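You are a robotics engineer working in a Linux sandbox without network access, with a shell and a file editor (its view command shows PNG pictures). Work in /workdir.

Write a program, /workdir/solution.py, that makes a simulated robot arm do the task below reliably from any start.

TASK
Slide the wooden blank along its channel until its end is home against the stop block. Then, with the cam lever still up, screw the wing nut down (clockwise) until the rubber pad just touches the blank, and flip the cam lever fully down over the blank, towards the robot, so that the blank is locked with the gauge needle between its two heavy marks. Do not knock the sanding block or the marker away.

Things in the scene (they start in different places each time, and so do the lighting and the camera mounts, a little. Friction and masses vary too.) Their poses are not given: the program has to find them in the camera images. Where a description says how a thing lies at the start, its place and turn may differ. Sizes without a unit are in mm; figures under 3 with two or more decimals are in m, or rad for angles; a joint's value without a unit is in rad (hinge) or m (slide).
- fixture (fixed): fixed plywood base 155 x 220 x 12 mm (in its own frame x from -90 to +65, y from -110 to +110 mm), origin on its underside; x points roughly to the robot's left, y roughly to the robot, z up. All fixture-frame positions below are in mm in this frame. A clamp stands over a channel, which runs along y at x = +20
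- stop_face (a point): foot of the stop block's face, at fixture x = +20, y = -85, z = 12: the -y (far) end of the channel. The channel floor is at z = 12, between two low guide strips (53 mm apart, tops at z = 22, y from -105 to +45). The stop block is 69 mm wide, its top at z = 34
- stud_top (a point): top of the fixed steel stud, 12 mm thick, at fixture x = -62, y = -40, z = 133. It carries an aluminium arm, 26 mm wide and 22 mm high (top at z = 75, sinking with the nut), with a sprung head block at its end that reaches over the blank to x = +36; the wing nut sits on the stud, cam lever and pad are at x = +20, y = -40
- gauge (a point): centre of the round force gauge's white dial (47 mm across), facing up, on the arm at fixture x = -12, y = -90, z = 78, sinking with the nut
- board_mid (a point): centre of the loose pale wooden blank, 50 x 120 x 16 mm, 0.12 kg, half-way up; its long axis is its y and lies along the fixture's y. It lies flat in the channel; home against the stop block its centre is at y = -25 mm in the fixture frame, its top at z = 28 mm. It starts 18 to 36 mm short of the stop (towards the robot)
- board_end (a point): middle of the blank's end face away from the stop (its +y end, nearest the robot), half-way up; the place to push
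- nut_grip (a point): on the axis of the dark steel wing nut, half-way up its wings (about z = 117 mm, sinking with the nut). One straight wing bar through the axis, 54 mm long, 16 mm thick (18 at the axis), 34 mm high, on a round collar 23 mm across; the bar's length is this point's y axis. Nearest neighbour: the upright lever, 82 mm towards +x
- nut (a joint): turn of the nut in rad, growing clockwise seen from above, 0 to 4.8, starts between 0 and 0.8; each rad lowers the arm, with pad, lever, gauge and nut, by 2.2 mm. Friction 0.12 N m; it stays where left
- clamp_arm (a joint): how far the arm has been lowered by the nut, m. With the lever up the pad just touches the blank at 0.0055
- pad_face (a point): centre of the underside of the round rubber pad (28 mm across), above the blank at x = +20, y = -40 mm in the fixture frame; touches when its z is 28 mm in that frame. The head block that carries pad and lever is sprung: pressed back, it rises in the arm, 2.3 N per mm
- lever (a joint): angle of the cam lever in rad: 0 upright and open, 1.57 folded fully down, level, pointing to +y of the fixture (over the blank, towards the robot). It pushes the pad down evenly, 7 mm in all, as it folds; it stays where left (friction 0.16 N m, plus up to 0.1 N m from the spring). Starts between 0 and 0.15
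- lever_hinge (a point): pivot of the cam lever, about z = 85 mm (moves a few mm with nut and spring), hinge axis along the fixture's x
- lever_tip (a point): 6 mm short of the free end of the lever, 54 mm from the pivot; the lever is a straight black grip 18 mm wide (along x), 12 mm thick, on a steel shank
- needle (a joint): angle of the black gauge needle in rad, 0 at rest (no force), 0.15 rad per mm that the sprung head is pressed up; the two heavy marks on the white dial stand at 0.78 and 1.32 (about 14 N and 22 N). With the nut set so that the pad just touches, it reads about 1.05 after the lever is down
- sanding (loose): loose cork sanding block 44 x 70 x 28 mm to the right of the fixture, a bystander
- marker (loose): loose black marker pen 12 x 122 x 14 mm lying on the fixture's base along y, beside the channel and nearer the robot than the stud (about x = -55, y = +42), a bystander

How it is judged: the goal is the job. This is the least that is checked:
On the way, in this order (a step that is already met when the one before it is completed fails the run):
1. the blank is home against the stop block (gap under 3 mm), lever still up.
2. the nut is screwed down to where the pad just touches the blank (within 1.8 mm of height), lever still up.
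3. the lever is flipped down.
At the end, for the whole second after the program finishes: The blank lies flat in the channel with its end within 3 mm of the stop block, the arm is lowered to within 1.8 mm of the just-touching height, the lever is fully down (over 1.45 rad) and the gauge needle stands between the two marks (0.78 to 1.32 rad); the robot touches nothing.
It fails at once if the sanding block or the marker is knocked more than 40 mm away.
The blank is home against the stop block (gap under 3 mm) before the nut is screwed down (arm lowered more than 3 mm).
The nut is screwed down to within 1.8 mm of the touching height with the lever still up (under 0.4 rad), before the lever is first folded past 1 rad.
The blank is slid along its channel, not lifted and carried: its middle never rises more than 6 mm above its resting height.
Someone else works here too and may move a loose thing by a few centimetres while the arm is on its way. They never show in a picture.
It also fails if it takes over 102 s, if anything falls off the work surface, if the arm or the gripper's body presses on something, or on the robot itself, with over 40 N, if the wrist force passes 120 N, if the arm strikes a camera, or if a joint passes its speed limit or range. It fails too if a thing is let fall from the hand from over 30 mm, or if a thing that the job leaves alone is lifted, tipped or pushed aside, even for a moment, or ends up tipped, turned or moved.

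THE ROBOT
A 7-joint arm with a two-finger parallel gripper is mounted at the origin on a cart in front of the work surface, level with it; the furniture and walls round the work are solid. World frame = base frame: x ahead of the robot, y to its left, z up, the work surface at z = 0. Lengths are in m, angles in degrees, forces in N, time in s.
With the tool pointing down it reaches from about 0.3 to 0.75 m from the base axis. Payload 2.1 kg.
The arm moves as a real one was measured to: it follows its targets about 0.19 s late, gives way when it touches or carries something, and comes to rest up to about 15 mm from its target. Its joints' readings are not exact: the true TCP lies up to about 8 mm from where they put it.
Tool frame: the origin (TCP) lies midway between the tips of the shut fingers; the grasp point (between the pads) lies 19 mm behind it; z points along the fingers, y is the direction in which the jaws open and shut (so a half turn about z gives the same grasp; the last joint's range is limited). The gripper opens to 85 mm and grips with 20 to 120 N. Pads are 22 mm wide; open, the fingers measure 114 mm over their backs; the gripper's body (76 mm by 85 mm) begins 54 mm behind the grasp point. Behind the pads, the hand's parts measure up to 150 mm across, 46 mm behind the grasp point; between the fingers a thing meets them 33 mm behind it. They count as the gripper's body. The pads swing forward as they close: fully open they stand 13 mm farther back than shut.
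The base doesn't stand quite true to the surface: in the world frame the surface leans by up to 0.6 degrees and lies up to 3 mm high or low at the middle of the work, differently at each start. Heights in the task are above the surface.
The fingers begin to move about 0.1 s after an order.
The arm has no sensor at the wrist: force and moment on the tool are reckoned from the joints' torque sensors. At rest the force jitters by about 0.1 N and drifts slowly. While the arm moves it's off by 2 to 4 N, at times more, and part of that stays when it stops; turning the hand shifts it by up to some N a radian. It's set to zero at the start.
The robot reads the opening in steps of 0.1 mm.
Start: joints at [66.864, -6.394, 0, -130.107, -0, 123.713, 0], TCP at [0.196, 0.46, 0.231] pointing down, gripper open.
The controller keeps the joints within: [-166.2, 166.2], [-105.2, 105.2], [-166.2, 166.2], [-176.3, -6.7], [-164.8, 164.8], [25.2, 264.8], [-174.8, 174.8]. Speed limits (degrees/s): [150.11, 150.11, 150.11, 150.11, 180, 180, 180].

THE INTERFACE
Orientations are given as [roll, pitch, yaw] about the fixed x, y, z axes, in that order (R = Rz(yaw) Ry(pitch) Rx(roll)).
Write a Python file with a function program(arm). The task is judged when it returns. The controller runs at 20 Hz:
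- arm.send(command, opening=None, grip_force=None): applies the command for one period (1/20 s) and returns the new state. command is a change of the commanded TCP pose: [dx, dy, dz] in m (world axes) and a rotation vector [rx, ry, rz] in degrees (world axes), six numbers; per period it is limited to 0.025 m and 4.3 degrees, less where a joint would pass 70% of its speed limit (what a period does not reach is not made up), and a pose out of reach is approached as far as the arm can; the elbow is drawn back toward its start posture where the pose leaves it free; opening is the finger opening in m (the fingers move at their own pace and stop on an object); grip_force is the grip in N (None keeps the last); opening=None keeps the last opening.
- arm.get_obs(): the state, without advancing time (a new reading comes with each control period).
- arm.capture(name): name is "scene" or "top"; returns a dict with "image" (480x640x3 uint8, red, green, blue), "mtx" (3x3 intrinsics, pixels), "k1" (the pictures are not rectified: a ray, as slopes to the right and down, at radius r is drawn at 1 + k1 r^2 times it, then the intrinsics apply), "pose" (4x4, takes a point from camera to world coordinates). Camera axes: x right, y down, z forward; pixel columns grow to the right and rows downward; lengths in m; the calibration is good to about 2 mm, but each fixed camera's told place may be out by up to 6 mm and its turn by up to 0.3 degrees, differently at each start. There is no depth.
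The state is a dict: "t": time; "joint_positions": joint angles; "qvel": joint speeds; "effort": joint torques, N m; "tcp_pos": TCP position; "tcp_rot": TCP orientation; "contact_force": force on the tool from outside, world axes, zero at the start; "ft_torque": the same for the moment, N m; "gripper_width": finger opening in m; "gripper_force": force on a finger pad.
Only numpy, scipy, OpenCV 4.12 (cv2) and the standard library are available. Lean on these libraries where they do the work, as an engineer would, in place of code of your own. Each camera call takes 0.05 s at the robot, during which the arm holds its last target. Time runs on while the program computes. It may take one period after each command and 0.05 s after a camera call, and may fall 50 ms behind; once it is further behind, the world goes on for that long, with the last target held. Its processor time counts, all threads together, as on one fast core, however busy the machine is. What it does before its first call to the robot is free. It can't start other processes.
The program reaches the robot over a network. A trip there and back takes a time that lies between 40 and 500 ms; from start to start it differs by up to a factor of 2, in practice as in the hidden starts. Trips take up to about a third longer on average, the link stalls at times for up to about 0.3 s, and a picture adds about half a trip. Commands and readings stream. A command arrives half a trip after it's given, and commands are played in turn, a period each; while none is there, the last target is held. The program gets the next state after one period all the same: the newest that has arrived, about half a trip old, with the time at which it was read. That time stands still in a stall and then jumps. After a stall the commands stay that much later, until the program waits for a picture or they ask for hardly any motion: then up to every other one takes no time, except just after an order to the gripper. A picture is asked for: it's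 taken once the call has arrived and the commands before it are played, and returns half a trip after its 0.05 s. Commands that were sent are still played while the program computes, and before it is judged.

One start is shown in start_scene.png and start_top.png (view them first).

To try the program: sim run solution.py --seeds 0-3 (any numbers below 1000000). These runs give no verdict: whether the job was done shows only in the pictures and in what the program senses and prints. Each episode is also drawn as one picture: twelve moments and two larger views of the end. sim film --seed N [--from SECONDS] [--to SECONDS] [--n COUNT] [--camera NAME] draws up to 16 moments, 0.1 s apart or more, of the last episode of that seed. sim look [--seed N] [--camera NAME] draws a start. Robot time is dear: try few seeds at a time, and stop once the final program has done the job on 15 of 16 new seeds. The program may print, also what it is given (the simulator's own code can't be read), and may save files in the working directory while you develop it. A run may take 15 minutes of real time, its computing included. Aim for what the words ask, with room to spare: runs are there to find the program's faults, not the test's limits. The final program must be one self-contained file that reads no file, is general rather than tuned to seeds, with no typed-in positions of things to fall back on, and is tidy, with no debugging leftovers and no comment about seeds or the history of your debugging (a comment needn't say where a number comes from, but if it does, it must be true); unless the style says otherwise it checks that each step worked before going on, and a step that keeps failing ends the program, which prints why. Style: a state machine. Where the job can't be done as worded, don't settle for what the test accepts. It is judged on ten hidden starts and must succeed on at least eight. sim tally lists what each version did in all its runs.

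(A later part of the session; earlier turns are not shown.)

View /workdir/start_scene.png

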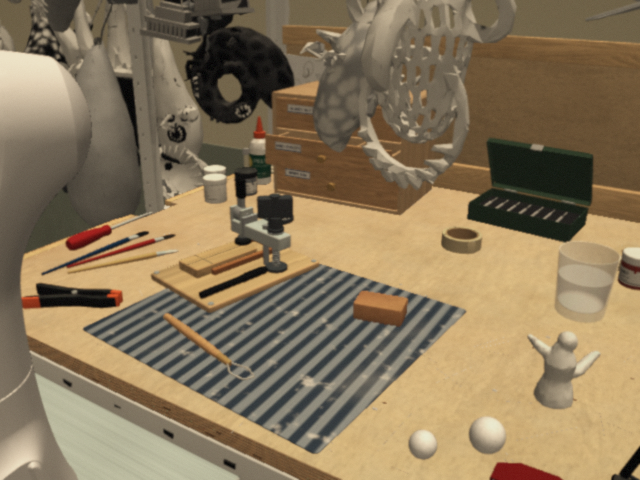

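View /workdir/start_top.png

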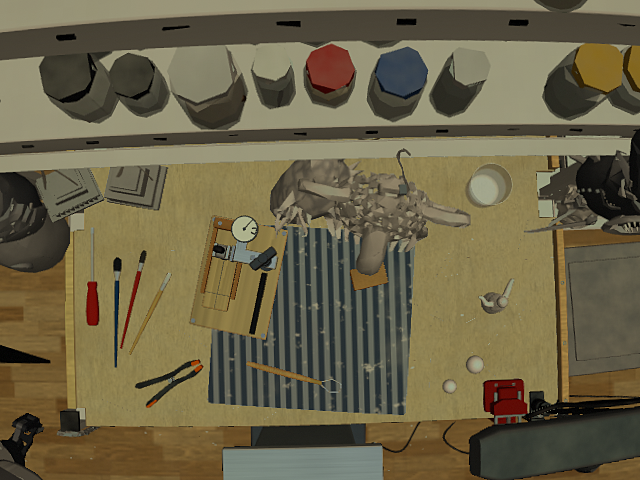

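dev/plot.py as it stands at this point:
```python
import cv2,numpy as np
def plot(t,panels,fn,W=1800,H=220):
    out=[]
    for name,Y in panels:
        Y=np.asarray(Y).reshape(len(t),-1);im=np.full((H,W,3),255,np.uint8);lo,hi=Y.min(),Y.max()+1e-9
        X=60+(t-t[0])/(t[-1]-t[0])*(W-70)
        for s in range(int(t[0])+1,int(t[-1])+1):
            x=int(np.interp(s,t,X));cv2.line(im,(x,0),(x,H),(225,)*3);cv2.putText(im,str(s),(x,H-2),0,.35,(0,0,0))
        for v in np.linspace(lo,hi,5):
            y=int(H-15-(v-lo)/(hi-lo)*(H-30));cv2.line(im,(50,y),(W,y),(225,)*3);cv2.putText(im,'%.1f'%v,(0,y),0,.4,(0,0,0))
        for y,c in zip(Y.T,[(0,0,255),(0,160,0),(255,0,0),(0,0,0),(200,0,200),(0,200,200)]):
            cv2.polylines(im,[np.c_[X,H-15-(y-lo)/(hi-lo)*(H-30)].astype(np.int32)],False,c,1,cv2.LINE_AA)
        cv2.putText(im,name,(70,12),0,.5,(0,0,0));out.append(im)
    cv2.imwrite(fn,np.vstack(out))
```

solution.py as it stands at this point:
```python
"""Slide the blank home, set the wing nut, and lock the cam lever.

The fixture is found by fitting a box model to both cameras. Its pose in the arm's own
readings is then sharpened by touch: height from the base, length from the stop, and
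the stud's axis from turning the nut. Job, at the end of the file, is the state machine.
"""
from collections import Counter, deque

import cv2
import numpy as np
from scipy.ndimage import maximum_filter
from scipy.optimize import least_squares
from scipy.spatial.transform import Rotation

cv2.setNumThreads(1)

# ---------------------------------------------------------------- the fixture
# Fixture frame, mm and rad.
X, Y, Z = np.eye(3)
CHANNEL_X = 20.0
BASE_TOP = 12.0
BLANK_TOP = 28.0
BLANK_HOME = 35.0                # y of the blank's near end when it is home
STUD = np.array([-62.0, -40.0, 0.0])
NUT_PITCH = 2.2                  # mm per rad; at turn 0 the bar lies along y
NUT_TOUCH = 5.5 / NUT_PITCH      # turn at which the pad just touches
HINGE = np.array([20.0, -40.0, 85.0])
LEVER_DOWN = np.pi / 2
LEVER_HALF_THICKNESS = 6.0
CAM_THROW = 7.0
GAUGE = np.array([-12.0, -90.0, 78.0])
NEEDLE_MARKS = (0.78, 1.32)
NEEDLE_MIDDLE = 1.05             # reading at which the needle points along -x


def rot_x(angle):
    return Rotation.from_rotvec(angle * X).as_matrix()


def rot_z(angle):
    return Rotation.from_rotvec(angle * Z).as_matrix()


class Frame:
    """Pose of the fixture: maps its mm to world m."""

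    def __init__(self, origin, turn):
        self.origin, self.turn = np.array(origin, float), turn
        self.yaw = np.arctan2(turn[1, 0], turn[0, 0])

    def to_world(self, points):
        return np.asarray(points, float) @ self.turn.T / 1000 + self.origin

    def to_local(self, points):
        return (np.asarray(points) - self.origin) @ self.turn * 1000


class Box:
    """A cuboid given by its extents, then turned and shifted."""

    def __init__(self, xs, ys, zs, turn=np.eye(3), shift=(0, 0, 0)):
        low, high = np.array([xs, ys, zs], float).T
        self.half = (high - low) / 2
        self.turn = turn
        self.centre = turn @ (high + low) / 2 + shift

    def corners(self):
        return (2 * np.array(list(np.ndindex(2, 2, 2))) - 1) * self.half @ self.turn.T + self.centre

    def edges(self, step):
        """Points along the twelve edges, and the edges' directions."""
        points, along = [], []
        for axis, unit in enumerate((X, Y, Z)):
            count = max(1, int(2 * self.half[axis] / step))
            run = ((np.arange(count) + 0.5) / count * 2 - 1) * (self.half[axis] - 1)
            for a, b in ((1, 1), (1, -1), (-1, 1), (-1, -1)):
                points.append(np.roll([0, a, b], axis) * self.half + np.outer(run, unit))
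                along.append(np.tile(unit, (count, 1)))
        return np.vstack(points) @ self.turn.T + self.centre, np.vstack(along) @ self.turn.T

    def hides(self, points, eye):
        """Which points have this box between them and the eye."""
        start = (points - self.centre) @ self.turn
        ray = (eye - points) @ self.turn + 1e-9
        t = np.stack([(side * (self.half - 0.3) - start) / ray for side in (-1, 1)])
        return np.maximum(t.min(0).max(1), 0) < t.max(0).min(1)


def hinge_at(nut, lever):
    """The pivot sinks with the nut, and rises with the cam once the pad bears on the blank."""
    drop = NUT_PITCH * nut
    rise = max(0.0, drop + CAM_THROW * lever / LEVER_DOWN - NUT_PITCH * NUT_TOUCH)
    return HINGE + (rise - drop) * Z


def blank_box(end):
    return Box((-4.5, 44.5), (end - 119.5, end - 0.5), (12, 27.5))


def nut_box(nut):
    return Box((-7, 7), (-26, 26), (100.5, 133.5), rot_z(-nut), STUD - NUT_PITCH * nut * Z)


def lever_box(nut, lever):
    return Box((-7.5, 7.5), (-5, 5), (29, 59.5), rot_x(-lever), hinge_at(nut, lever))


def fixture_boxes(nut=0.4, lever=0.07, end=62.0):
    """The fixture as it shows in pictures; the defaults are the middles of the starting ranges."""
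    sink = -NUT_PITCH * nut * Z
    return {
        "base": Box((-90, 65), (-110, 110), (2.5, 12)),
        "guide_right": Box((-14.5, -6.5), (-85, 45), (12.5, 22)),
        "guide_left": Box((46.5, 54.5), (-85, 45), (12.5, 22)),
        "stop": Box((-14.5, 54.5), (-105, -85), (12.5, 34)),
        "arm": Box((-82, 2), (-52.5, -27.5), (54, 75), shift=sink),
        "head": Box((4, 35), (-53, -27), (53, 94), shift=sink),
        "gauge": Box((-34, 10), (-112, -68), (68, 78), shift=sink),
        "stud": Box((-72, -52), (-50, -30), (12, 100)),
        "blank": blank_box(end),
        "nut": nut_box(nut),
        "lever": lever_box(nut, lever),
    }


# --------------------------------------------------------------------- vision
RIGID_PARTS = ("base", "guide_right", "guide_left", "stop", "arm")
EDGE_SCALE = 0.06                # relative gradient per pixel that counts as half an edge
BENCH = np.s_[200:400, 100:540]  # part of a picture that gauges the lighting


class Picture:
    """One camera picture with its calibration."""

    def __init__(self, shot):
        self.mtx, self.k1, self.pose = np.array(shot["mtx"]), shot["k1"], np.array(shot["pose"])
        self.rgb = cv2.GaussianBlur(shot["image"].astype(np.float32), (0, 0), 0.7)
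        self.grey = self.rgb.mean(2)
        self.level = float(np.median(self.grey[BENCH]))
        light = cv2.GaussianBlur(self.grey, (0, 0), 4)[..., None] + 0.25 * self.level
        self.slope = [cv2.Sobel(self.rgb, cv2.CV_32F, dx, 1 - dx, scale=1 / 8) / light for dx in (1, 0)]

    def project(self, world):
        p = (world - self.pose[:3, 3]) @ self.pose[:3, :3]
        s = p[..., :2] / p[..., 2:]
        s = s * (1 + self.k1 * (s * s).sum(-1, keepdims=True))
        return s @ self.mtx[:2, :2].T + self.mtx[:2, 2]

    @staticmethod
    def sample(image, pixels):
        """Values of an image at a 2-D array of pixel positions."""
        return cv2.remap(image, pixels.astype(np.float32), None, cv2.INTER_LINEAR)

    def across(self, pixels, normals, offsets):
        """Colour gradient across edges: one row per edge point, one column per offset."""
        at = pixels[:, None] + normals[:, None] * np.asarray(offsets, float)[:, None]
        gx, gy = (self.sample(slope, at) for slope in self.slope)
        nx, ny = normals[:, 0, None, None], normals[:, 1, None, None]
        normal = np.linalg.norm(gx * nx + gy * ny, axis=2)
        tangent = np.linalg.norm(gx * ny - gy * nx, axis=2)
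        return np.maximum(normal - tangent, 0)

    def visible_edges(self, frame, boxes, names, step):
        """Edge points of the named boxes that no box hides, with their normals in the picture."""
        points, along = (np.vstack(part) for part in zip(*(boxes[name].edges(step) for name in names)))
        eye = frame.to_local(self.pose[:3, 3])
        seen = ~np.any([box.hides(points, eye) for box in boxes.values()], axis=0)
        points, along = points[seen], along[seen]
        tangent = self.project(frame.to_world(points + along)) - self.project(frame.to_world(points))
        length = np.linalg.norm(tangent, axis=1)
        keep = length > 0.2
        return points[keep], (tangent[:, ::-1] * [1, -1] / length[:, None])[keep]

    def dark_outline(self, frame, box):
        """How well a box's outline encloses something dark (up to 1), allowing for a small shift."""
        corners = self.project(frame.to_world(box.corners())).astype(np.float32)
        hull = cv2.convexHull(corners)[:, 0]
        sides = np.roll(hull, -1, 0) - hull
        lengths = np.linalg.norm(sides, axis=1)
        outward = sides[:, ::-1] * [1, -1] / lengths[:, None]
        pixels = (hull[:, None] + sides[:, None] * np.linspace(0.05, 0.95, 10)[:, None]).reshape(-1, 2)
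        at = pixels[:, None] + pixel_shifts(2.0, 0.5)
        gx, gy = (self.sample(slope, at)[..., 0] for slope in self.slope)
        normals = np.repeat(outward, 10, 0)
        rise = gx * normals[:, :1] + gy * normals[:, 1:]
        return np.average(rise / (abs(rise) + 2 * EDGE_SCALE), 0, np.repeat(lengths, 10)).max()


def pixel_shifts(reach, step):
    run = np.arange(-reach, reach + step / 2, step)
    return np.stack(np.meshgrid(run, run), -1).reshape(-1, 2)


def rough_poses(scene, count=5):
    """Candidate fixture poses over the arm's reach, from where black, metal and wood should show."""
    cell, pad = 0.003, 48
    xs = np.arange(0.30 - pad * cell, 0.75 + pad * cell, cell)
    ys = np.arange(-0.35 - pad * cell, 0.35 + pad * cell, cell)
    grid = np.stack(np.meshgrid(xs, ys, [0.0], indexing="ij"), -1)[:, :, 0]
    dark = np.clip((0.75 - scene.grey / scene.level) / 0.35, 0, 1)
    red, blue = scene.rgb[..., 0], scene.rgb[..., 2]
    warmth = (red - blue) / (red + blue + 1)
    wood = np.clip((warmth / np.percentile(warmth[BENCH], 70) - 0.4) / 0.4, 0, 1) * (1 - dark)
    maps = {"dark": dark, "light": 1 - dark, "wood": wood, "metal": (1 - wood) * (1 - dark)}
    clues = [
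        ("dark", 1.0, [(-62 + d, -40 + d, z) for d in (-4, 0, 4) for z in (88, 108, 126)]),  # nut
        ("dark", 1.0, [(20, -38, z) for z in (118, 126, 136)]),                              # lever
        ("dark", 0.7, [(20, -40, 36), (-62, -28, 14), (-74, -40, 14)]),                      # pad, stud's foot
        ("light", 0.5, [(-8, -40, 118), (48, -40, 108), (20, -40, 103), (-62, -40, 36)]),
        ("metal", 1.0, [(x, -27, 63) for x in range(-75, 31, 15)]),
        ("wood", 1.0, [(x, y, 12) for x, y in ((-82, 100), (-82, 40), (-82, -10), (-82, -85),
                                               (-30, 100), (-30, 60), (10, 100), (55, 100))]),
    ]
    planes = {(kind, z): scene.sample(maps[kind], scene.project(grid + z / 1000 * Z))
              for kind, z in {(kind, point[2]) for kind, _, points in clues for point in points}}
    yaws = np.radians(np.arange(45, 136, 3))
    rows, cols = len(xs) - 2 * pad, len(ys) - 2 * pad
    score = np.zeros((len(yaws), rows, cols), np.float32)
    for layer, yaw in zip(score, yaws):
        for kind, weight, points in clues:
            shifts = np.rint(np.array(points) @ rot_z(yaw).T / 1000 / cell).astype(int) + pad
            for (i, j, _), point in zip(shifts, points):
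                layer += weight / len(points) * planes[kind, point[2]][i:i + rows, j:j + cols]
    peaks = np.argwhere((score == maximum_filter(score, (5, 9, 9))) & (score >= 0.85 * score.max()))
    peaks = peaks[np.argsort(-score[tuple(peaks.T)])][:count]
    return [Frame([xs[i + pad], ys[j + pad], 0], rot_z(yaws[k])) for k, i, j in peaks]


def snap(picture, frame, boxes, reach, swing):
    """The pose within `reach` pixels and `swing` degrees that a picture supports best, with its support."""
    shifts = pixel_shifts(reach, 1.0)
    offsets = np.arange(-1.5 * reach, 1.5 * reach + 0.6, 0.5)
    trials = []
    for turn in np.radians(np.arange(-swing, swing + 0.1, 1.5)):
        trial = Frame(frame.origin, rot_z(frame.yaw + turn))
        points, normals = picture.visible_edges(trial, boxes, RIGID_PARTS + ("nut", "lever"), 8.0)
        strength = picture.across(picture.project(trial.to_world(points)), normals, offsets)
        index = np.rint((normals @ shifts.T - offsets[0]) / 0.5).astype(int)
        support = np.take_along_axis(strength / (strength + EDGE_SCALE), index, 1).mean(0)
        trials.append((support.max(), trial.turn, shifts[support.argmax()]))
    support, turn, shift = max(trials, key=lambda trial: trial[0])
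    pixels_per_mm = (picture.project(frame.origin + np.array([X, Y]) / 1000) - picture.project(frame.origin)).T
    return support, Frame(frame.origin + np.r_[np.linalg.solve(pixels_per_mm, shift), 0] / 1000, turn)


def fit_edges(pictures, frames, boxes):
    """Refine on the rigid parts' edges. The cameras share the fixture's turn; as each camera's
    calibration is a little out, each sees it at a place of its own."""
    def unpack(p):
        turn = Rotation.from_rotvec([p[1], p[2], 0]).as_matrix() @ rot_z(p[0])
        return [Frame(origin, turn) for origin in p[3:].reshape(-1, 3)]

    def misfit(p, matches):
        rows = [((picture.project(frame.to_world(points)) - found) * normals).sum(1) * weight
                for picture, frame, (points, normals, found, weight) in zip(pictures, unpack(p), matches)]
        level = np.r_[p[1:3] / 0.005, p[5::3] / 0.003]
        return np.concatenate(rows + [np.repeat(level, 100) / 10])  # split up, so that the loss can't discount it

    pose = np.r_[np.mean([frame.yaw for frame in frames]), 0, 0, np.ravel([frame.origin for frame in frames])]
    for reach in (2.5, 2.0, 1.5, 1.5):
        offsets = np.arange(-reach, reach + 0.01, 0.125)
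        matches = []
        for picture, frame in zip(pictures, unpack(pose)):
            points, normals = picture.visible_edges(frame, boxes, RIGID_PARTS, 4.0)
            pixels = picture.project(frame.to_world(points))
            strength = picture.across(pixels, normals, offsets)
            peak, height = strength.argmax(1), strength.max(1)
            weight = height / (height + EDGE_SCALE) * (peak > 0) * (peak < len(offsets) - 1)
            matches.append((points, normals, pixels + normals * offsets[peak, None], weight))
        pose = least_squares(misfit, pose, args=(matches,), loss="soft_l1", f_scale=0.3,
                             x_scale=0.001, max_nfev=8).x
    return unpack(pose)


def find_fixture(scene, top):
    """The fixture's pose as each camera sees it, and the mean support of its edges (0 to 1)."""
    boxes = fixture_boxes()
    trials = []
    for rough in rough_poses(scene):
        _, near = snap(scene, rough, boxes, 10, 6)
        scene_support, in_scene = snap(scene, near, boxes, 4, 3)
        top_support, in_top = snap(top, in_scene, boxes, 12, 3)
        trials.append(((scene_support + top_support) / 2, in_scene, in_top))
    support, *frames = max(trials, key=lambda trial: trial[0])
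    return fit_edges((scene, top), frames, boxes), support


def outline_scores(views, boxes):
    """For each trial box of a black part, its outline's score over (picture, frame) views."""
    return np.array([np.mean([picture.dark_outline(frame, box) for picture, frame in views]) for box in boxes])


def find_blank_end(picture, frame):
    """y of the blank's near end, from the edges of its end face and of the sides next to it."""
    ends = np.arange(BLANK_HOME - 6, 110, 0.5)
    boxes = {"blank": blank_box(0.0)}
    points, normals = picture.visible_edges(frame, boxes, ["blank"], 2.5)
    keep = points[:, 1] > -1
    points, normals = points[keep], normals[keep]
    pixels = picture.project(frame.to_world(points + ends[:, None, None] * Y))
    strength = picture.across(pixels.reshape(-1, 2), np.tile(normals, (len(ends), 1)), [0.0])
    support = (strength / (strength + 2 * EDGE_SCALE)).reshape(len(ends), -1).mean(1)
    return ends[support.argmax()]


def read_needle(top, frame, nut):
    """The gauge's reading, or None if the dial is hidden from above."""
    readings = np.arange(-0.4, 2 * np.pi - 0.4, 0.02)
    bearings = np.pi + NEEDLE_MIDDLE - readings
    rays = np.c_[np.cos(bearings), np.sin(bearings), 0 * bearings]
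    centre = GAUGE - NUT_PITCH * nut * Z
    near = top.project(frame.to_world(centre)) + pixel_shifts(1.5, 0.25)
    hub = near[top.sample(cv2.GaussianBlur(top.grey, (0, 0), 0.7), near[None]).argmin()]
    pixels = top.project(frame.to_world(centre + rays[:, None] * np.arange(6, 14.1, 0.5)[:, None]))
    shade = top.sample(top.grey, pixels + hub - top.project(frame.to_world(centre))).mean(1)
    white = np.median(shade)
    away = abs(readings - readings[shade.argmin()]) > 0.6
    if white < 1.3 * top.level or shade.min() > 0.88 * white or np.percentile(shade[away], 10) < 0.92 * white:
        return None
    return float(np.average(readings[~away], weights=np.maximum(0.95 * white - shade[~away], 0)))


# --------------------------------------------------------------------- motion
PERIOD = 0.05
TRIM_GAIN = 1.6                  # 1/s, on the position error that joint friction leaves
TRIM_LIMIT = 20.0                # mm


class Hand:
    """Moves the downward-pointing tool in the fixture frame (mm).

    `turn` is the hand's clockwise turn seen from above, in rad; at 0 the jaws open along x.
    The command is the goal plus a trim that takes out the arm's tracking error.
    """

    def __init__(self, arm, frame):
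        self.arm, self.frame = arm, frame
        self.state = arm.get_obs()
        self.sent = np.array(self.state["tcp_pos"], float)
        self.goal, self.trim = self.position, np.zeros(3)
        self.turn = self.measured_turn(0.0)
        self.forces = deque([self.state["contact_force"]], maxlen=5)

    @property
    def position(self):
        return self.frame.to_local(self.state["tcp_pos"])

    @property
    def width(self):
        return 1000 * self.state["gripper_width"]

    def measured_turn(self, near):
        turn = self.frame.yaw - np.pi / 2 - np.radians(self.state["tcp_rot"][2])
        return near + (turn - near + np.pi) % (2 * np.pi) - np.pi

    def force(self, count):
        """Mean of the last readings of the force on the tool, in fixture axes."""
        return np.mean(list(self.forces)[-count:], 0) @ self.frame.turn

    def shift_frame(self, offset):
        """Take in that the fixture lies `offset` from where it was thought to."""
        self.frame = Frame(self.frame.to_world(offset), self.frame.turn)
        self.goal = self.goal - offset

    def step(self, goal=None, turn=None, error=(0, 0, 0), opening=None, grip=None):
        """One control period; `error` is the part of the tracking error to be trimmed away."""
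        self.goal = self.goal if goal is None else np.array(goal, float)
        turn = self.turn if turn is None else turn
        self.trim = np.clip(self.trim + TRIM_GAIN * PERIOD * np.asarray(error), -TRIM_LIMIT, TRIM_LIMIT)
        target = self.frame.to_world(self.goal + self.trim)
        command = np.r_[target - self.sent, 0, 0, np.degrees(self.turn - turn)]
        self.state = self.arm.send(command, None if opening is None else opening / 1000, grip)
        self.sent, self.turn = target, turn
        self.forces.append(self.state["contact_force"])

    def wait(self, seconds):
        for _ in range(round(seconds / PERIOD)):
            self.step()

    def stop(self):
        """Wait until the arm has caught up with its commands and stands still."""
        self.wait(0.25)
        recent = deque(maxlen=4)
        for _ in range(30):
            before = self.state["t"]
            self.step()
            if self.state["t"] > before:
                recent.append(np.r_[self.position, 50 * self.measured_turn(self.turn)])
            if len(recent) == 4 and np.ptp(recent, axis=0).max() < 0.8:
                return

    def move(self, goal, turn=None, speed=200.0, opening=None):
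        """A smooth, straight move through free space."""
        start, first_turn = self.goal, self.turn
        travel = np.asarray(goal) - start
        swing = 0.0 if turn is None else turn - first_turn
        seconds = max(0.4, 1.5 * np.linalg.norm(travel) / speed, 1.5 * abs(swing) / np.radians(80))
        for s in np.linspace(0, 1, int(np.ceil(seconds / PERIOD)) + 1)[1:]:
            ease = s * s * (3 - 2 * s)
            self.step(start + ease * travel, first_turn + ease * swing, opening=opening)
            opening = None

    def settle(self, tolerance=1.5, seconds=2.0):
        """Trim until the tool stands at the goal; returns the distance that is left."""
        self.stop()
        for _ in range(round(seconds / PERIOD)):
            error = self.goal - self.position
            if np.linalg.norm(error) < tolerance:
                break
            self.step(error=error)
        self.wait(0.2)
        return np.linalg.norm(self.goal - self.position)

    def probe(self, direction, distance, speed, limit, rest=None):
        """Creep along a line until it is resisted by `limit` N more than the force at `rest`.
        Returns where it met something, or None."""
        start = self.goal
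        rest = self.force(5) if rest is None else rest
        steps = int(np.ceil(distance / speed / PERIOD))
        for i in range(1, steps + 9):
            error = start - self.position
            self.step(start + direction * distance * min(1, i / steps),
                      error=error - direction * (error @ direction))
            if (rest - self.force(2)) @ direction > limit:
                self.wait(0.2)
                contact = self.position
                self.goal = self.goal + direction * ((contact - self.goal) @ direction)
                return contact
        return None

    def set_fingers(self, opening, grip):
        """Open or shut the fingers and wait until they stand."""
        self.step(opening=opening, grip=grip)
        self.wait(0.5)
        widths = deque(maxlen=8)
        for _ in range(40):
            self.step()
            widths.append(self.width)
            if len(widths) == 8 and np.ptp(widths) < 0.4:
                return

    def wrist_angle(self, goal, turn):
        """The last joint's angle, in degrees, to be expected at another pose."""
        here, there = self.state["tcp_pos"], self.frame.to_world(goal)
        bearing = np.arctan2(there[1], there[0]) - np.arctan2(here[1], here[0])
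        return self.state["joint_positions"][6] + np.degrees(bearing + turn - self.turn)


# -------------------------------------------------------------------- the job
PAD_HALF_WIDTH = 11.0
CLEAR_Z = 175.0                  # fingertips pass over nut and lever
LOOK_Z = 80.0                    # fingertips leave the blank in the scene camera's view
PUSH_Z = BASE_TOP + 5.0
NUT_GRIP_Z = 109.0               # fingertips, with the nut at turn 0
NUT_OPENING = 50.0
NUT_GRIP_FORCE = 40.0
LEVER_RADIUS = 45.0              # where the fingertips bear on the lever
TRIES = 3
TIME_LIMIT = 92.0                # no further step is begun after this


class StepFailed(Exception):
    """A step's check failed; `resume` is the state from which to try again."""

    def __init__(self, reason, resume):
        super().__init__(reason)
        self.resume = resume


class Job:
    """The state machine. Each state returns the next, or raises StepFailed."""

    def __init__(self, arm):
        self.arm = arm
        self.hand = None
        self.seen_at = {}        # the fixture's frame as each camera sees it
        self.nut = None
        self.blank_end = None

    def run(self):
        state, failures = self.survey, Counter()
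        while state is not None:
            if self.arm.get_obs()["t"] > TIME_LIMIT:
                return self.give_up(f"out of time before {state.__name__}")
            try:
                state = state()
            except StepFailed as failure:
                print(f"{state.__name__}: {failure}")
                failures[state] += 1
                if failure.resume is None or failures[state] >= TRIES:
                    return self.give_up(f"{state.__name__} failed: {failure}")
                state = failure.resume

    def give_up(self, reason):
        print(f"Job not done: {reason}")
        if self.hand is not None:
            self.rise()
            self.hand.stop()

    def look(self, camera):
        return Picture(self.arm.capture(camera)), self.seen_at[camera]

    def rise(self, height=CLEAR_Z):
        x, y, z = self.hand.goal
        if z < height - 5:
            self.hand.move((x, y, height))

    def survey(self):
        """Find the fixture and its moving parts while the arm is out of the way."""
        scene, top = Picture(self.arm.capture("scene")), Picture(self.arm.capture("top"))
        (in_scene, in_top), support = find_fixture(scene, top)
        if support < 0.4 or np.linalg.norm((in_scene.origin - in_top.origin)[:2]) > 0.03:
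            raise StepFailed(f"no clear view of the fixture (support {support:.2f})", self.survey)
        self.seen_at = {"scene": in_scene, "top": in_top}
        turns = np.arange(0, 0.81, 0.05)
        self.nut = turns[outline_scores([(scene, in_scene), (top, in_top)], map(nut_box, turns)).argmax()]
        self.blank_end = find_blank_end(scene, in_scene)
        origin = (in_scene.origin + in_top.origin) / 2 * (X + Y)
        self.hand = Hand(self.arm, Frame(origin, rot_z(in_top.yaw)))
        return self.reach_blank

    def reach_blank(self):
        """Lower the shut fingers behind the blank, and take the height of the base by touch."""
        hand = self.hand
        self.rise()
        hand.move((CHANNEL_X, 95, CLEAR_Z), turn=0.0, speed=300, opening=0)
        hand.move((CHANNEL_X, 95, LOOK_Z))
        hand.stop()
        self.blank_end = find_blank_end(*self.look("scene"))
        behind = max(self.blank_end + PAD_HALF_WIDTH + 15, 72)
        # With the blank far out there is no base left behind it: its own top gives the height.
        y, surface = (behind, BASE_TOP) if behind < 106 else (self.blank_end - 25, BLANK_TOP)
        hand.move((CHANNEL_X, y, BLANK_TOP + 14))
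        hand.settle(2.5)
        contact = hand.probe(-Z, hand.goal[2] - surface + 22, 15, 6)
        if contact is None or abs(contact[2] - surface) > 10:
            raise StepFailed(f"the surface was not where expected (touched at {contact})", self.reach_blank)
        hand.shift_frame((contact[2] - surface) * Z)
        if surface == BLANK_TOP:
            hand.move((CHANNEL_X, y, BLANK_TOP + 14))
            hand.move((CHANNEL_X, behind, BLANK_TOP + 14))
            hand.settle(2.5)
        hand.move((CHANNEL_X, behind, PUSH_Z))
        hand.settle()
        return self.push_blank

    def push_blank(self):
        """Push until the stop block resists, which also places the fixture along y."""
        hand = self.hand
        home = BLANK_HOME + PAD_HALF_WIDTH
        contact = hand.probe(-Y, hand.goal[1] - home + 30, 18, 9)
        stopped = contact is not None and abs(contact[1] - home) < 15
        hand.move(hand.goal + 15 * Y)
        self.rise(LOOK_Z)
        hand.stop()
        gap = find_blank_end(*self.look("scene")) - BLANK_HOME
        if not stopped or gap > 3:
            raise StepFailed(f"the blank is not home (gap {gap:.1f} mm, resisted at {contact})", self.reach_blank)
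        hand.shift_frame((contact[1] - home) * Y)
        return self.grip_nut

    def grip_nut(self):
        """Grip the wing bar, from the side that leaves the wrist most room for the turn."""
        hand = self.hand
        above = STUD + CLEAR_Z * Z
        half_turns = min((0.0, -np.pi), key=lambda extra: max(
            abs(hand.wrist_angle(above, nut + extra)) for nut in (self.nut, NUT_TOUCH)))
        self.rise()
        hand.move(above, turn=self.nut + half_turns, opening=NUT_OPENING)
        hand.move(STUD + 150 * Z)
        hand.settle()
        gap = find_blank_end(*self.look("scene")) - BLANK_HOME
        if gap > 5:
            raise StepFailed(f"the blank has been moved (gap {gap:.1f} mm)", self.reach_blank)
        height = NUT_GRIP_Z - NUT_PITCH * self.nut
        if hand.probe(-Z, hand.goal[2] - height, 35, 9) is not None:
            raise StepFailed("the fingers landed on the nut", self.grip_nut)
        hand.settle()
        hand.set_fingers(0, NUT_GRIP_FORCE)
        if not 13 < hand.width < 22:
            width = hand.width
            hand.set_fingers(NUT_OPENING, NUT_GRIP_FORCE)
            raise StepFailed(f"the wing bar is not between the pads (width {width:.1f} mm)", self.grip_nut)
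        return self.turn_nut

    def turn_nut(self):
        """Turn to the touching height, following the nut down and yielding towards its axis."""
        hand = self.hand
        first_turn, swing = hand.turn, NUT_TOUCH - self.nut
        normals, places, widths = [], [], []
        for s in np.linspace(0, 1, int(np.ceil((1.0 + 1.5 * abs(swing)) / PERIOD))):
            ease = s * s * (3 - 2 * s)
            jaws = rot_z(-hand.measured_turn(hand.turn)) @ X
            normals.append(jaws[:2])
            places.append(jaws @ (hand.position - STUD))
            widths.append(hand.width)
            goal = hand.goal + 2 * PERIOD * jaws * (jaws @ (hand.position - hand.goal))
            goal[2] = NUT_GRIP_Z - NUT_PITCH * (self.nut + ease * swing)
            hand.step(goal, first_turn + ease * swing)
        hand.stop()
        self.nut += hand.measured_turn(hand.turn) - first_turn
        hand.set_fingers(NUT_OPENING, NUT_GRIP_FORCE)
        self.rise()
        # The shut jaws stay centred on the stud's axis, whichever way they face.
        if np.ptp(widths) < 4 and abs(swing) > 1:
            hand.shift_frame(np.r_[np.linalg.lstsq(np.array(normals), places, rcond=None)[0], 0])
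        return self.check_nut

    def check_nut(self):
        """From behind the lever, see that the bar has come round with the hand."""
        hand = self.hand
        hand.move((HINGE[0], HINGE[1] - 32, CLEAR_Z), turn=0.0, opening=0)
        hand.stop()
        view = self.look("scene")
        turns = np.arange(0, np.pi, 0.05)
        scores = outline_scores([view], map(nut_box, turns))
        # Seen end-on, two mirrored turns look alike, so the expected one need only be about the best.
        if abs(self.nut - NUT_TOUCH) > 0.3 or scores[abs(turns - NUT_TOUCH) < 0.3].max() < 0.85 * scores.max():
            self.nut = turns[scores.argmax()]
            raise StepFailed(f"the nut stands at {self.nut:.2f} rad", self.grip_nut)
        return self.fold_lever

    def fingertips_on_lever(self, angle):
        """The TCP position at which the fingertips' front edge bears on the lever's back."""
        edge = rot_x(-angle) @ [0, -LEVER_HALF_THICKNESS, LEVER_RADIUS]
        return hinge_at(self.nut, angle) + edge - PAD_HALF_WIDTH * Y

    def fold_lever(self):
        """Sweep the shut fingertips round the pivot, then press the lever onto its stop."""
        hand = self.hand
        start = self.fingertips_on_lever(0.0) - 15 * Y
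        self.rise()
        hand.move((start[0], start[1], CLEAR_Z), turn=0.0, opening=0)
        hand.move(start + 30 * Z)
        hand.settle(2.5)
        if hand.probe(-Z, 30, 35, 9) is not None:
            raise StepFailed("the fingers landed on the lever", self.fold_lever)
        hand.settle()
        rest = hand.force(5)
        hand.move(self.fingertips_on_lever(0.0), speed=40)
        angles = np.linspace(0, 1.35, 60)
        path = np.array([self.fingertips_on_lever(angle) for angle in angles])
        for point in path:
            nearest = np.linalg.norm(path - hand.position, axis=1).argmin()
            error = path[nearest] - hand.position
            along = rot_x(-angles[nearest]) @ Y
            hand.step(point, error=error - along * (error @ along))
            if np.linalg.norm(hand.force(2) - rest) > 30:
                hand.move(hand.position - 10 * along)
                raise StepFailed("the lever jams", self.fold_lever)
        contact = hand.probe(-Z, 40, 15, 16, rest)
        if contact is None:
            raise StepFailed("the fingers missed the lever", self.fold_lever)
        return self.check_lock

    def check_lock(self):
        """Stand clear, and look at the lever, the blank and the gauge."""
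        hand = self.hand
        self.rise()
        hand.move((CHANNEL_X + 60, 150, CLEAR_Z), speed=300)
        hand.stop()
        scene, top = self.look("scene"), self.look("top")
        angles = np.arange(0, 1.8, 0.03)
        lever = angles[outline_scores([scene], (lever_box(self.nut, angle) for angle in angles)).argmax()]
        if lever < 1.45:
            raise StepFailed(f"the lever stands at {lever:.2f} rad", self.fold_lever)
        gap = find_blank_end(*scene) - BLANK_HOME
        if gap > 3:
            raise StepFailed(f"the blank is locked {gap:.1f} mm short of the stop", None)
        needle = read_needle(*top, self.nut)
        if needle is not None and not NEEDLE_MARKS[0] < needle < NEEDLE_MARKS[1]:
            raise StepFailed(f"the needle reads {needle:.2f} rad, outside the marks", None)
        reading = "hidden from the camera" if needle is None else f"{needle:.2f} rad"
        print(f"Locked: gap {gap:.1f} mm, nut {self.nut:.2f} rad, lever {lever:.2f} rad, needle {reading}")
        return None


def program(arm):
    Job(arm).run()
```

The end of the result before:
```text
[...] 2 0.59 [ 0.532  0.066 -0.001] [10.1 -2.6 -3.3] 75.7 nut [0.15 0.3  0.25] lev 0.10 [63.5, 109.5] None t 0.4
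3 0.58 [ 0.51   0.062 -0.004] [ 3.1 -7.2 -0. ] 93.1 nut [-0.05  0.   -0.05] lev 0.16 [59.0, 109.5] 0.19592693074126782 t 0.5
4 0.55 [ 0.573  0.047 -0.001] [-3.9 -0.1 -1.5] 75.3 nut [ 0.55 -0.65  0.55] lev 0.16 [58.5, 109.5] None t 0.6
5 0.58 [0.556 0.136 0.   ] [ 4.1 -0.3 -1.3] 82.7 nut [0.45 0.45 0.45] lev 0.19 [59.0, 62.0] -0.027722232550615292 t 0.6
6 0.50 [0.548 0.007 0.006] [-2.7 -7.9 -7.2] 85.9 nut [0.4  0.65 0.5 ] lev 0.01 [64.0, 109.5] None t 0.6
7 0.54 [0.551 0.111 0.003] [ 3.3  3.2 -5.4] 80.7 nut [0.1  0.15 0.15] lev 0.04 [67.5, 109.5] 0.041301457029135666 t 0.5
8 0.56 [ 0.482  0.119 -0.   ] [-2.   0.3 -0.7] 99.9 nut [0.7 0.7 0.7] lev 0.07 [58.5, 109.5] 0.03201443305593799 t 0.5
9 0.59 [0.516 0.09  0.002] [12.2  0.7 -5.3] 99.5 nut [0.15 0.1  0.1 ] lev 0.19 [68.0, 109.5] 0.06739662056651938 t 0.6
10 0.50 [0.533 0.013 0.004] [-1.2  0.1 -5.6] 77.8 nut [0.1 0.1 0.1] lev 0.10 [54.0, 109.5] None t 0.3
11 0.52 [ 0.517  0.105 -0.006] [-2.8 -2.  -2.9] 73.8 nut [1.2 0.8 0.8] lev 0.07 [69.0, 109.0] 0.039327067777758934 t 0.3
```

```bash
cd /workdir; sed -i 's/ends = np.arange(BLANK_HOME - 6, 110, 0.5)/ends = np.arange(BLANK_HOME - 6, 105, 0.5)/' solution.py
cat > dev/tail.py <<'E'

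import pickle, os
np.set_printoptions(precision=1,suppress=True,linewidth=160)
class Proxy:
    def __init__(s,arm): s.arm=arm; s.log=[]; s.shots=[]; s.job=None
    def get_obs(s): return s.arm.get_obs()
    def send(s,c,o=None,g=None):
        st=s.arm.send(c,o,g); h=s.job.hand
        s.log.append(np.r_[st['t'],h.goal,h.frame.to_local(st['tcp_pos']),h.trim,st['contact_force']@h.frame.turn,h.turn,h.measured_turn(h.turn),st['gripper_width']*1000,st['joint_positions'],st['tcp_rot']]); return st
    def capture(s,n):
        d=s.arm.capture(n); s.shots.append((n,s.arm.get_obs()['t'],d)); return d
def wrap(cls,name,show):
    f=getattr(cls,name)
    def g(self,*a,**k):
        r=f(self,*a,**k); show(self,a,r); return r
    g.__name__=name; setattr(cls,name,g)
wrap(Hand,'shift_frame',lambda s,a,r:print('   shift',a[0]))
for n in 'survey reach_blank push_blank grip_nut turn_nut check_nut fold_lever'.split():
    wrap(Job,n,lambda s,a,r,n=n:print('%s t=%.1f'%(n,s.arm.get_obs()['t']),s.hand.position,'w %.1f nut %.2f'%(s.hand.width,s.nut)))
_fb=find_blank_end
def find_blank_end(*a):
    r=_fb(*a); print('   end',r); return r
def program(arm):
    p=Proxy(arm); j=p.job=Job(p)
    try: j.run()
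    finally:
        k=0
        while True:
            try: fd=open(f'/workdir/dev/r{k}.pkl','xb'); break
            except FileExistsError: k+=1
        pickle.dump((np.array(p.log),p.shots,{n:(f.origin,f.turn) for n,f in j.seen_at.items()},j.nut),fd); fd.close(); print('log',k,'q7',np.array(p.log)[:,22].min().round(),np.array(p.log)[:,22].max().round())
E
cat > dev/go.sh <<'E'
cd /workdir; cat solution.py dev/tail.py > dev/run.py; sim run dev/run.py --seeds $1
E
cat > dev/pl.py <<'E'
import sys;sys.path.insert(0,'dev')
from plot import *;import pickle
L=pickle.load(open(f'dev/r{sys.argv[1]}.pkl','rb'))[0]
if len(sys.argv)>2: L=L[(L[:,0]>float(sys.argv[2]))&(L[:,0]<float(sys.argv[3]))]
plot(L[:,0],[('pos',np.clip(L[:,4:7],-90,180)),('err',np.clip(L[:,4:7]-L[:,1:4],-15,15)),('trim',L[:,7:10]),('F',L[:,10:13]),('turn',L[:,13:15]),('w',np.clip(L[:,15],0,25))],'dev/b.png')
E
sh dev/go.sh 8; python3 dev/pl.py 0
```

View /workdir/dev/b.png

```text
seed 8: ran (81.93 s, 0.5 s of it while the program computed)
  peaks (forces smoothed over 0.04 s; joint_speed as a share of its limit): {'wrist_N': 19.56, 'joint_speed': 0.41}
  printed:
       end 58.0
    survey t=0.9 [385.4 221.1 232.2] w 85.4 nut 0.70
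       end 58.0
       shift [0.  0.  1.3]
    reach_blank t=12.2 [20.1 84.4 17.7] w 0.0 nut 0.70
       end 34.5
    push_blank: the blank is not home (gap -0.5 mm, resisted at None)
       end 34.5
       shift [0. 0. 0.]
    reach_blank t=28.8 [19.9 72.2 17.3] w 0.0 nut 0.70
       end 34.0
       shift [-0.  -2.1 -0. ]
    push_blank t=34.3 [18.  57.3 76.3] w 0.0 nut 0.70
       end 34.0
    grip_nut t=41.7 [-63.2 -40.1 108.2] w 16.9 nut 0.70
       shift [-0.6  0.6  0. ]
    turn_nut t=47.4 [-61.2 -43.  115.1] w 50.0 nut 2.47
    check_nut t=50.8 [ 23.5 -73.  173.6] w 0.0 nut 2.47
    fold_lever: the fingers missed the lever
    fold_lever t=77.9 [19.8 -5.4 91.7] w 0.0 nut 2.47
       end 34.0
    Locked: gap -1.0 mm, nut 2.47 rad, lever 1.53 rad, needle 1.01 rad
    log 0 q7 -0.0 139.0
seed 8 drawn, picture: /workdir/pics/film_16_8.png
1 run
```

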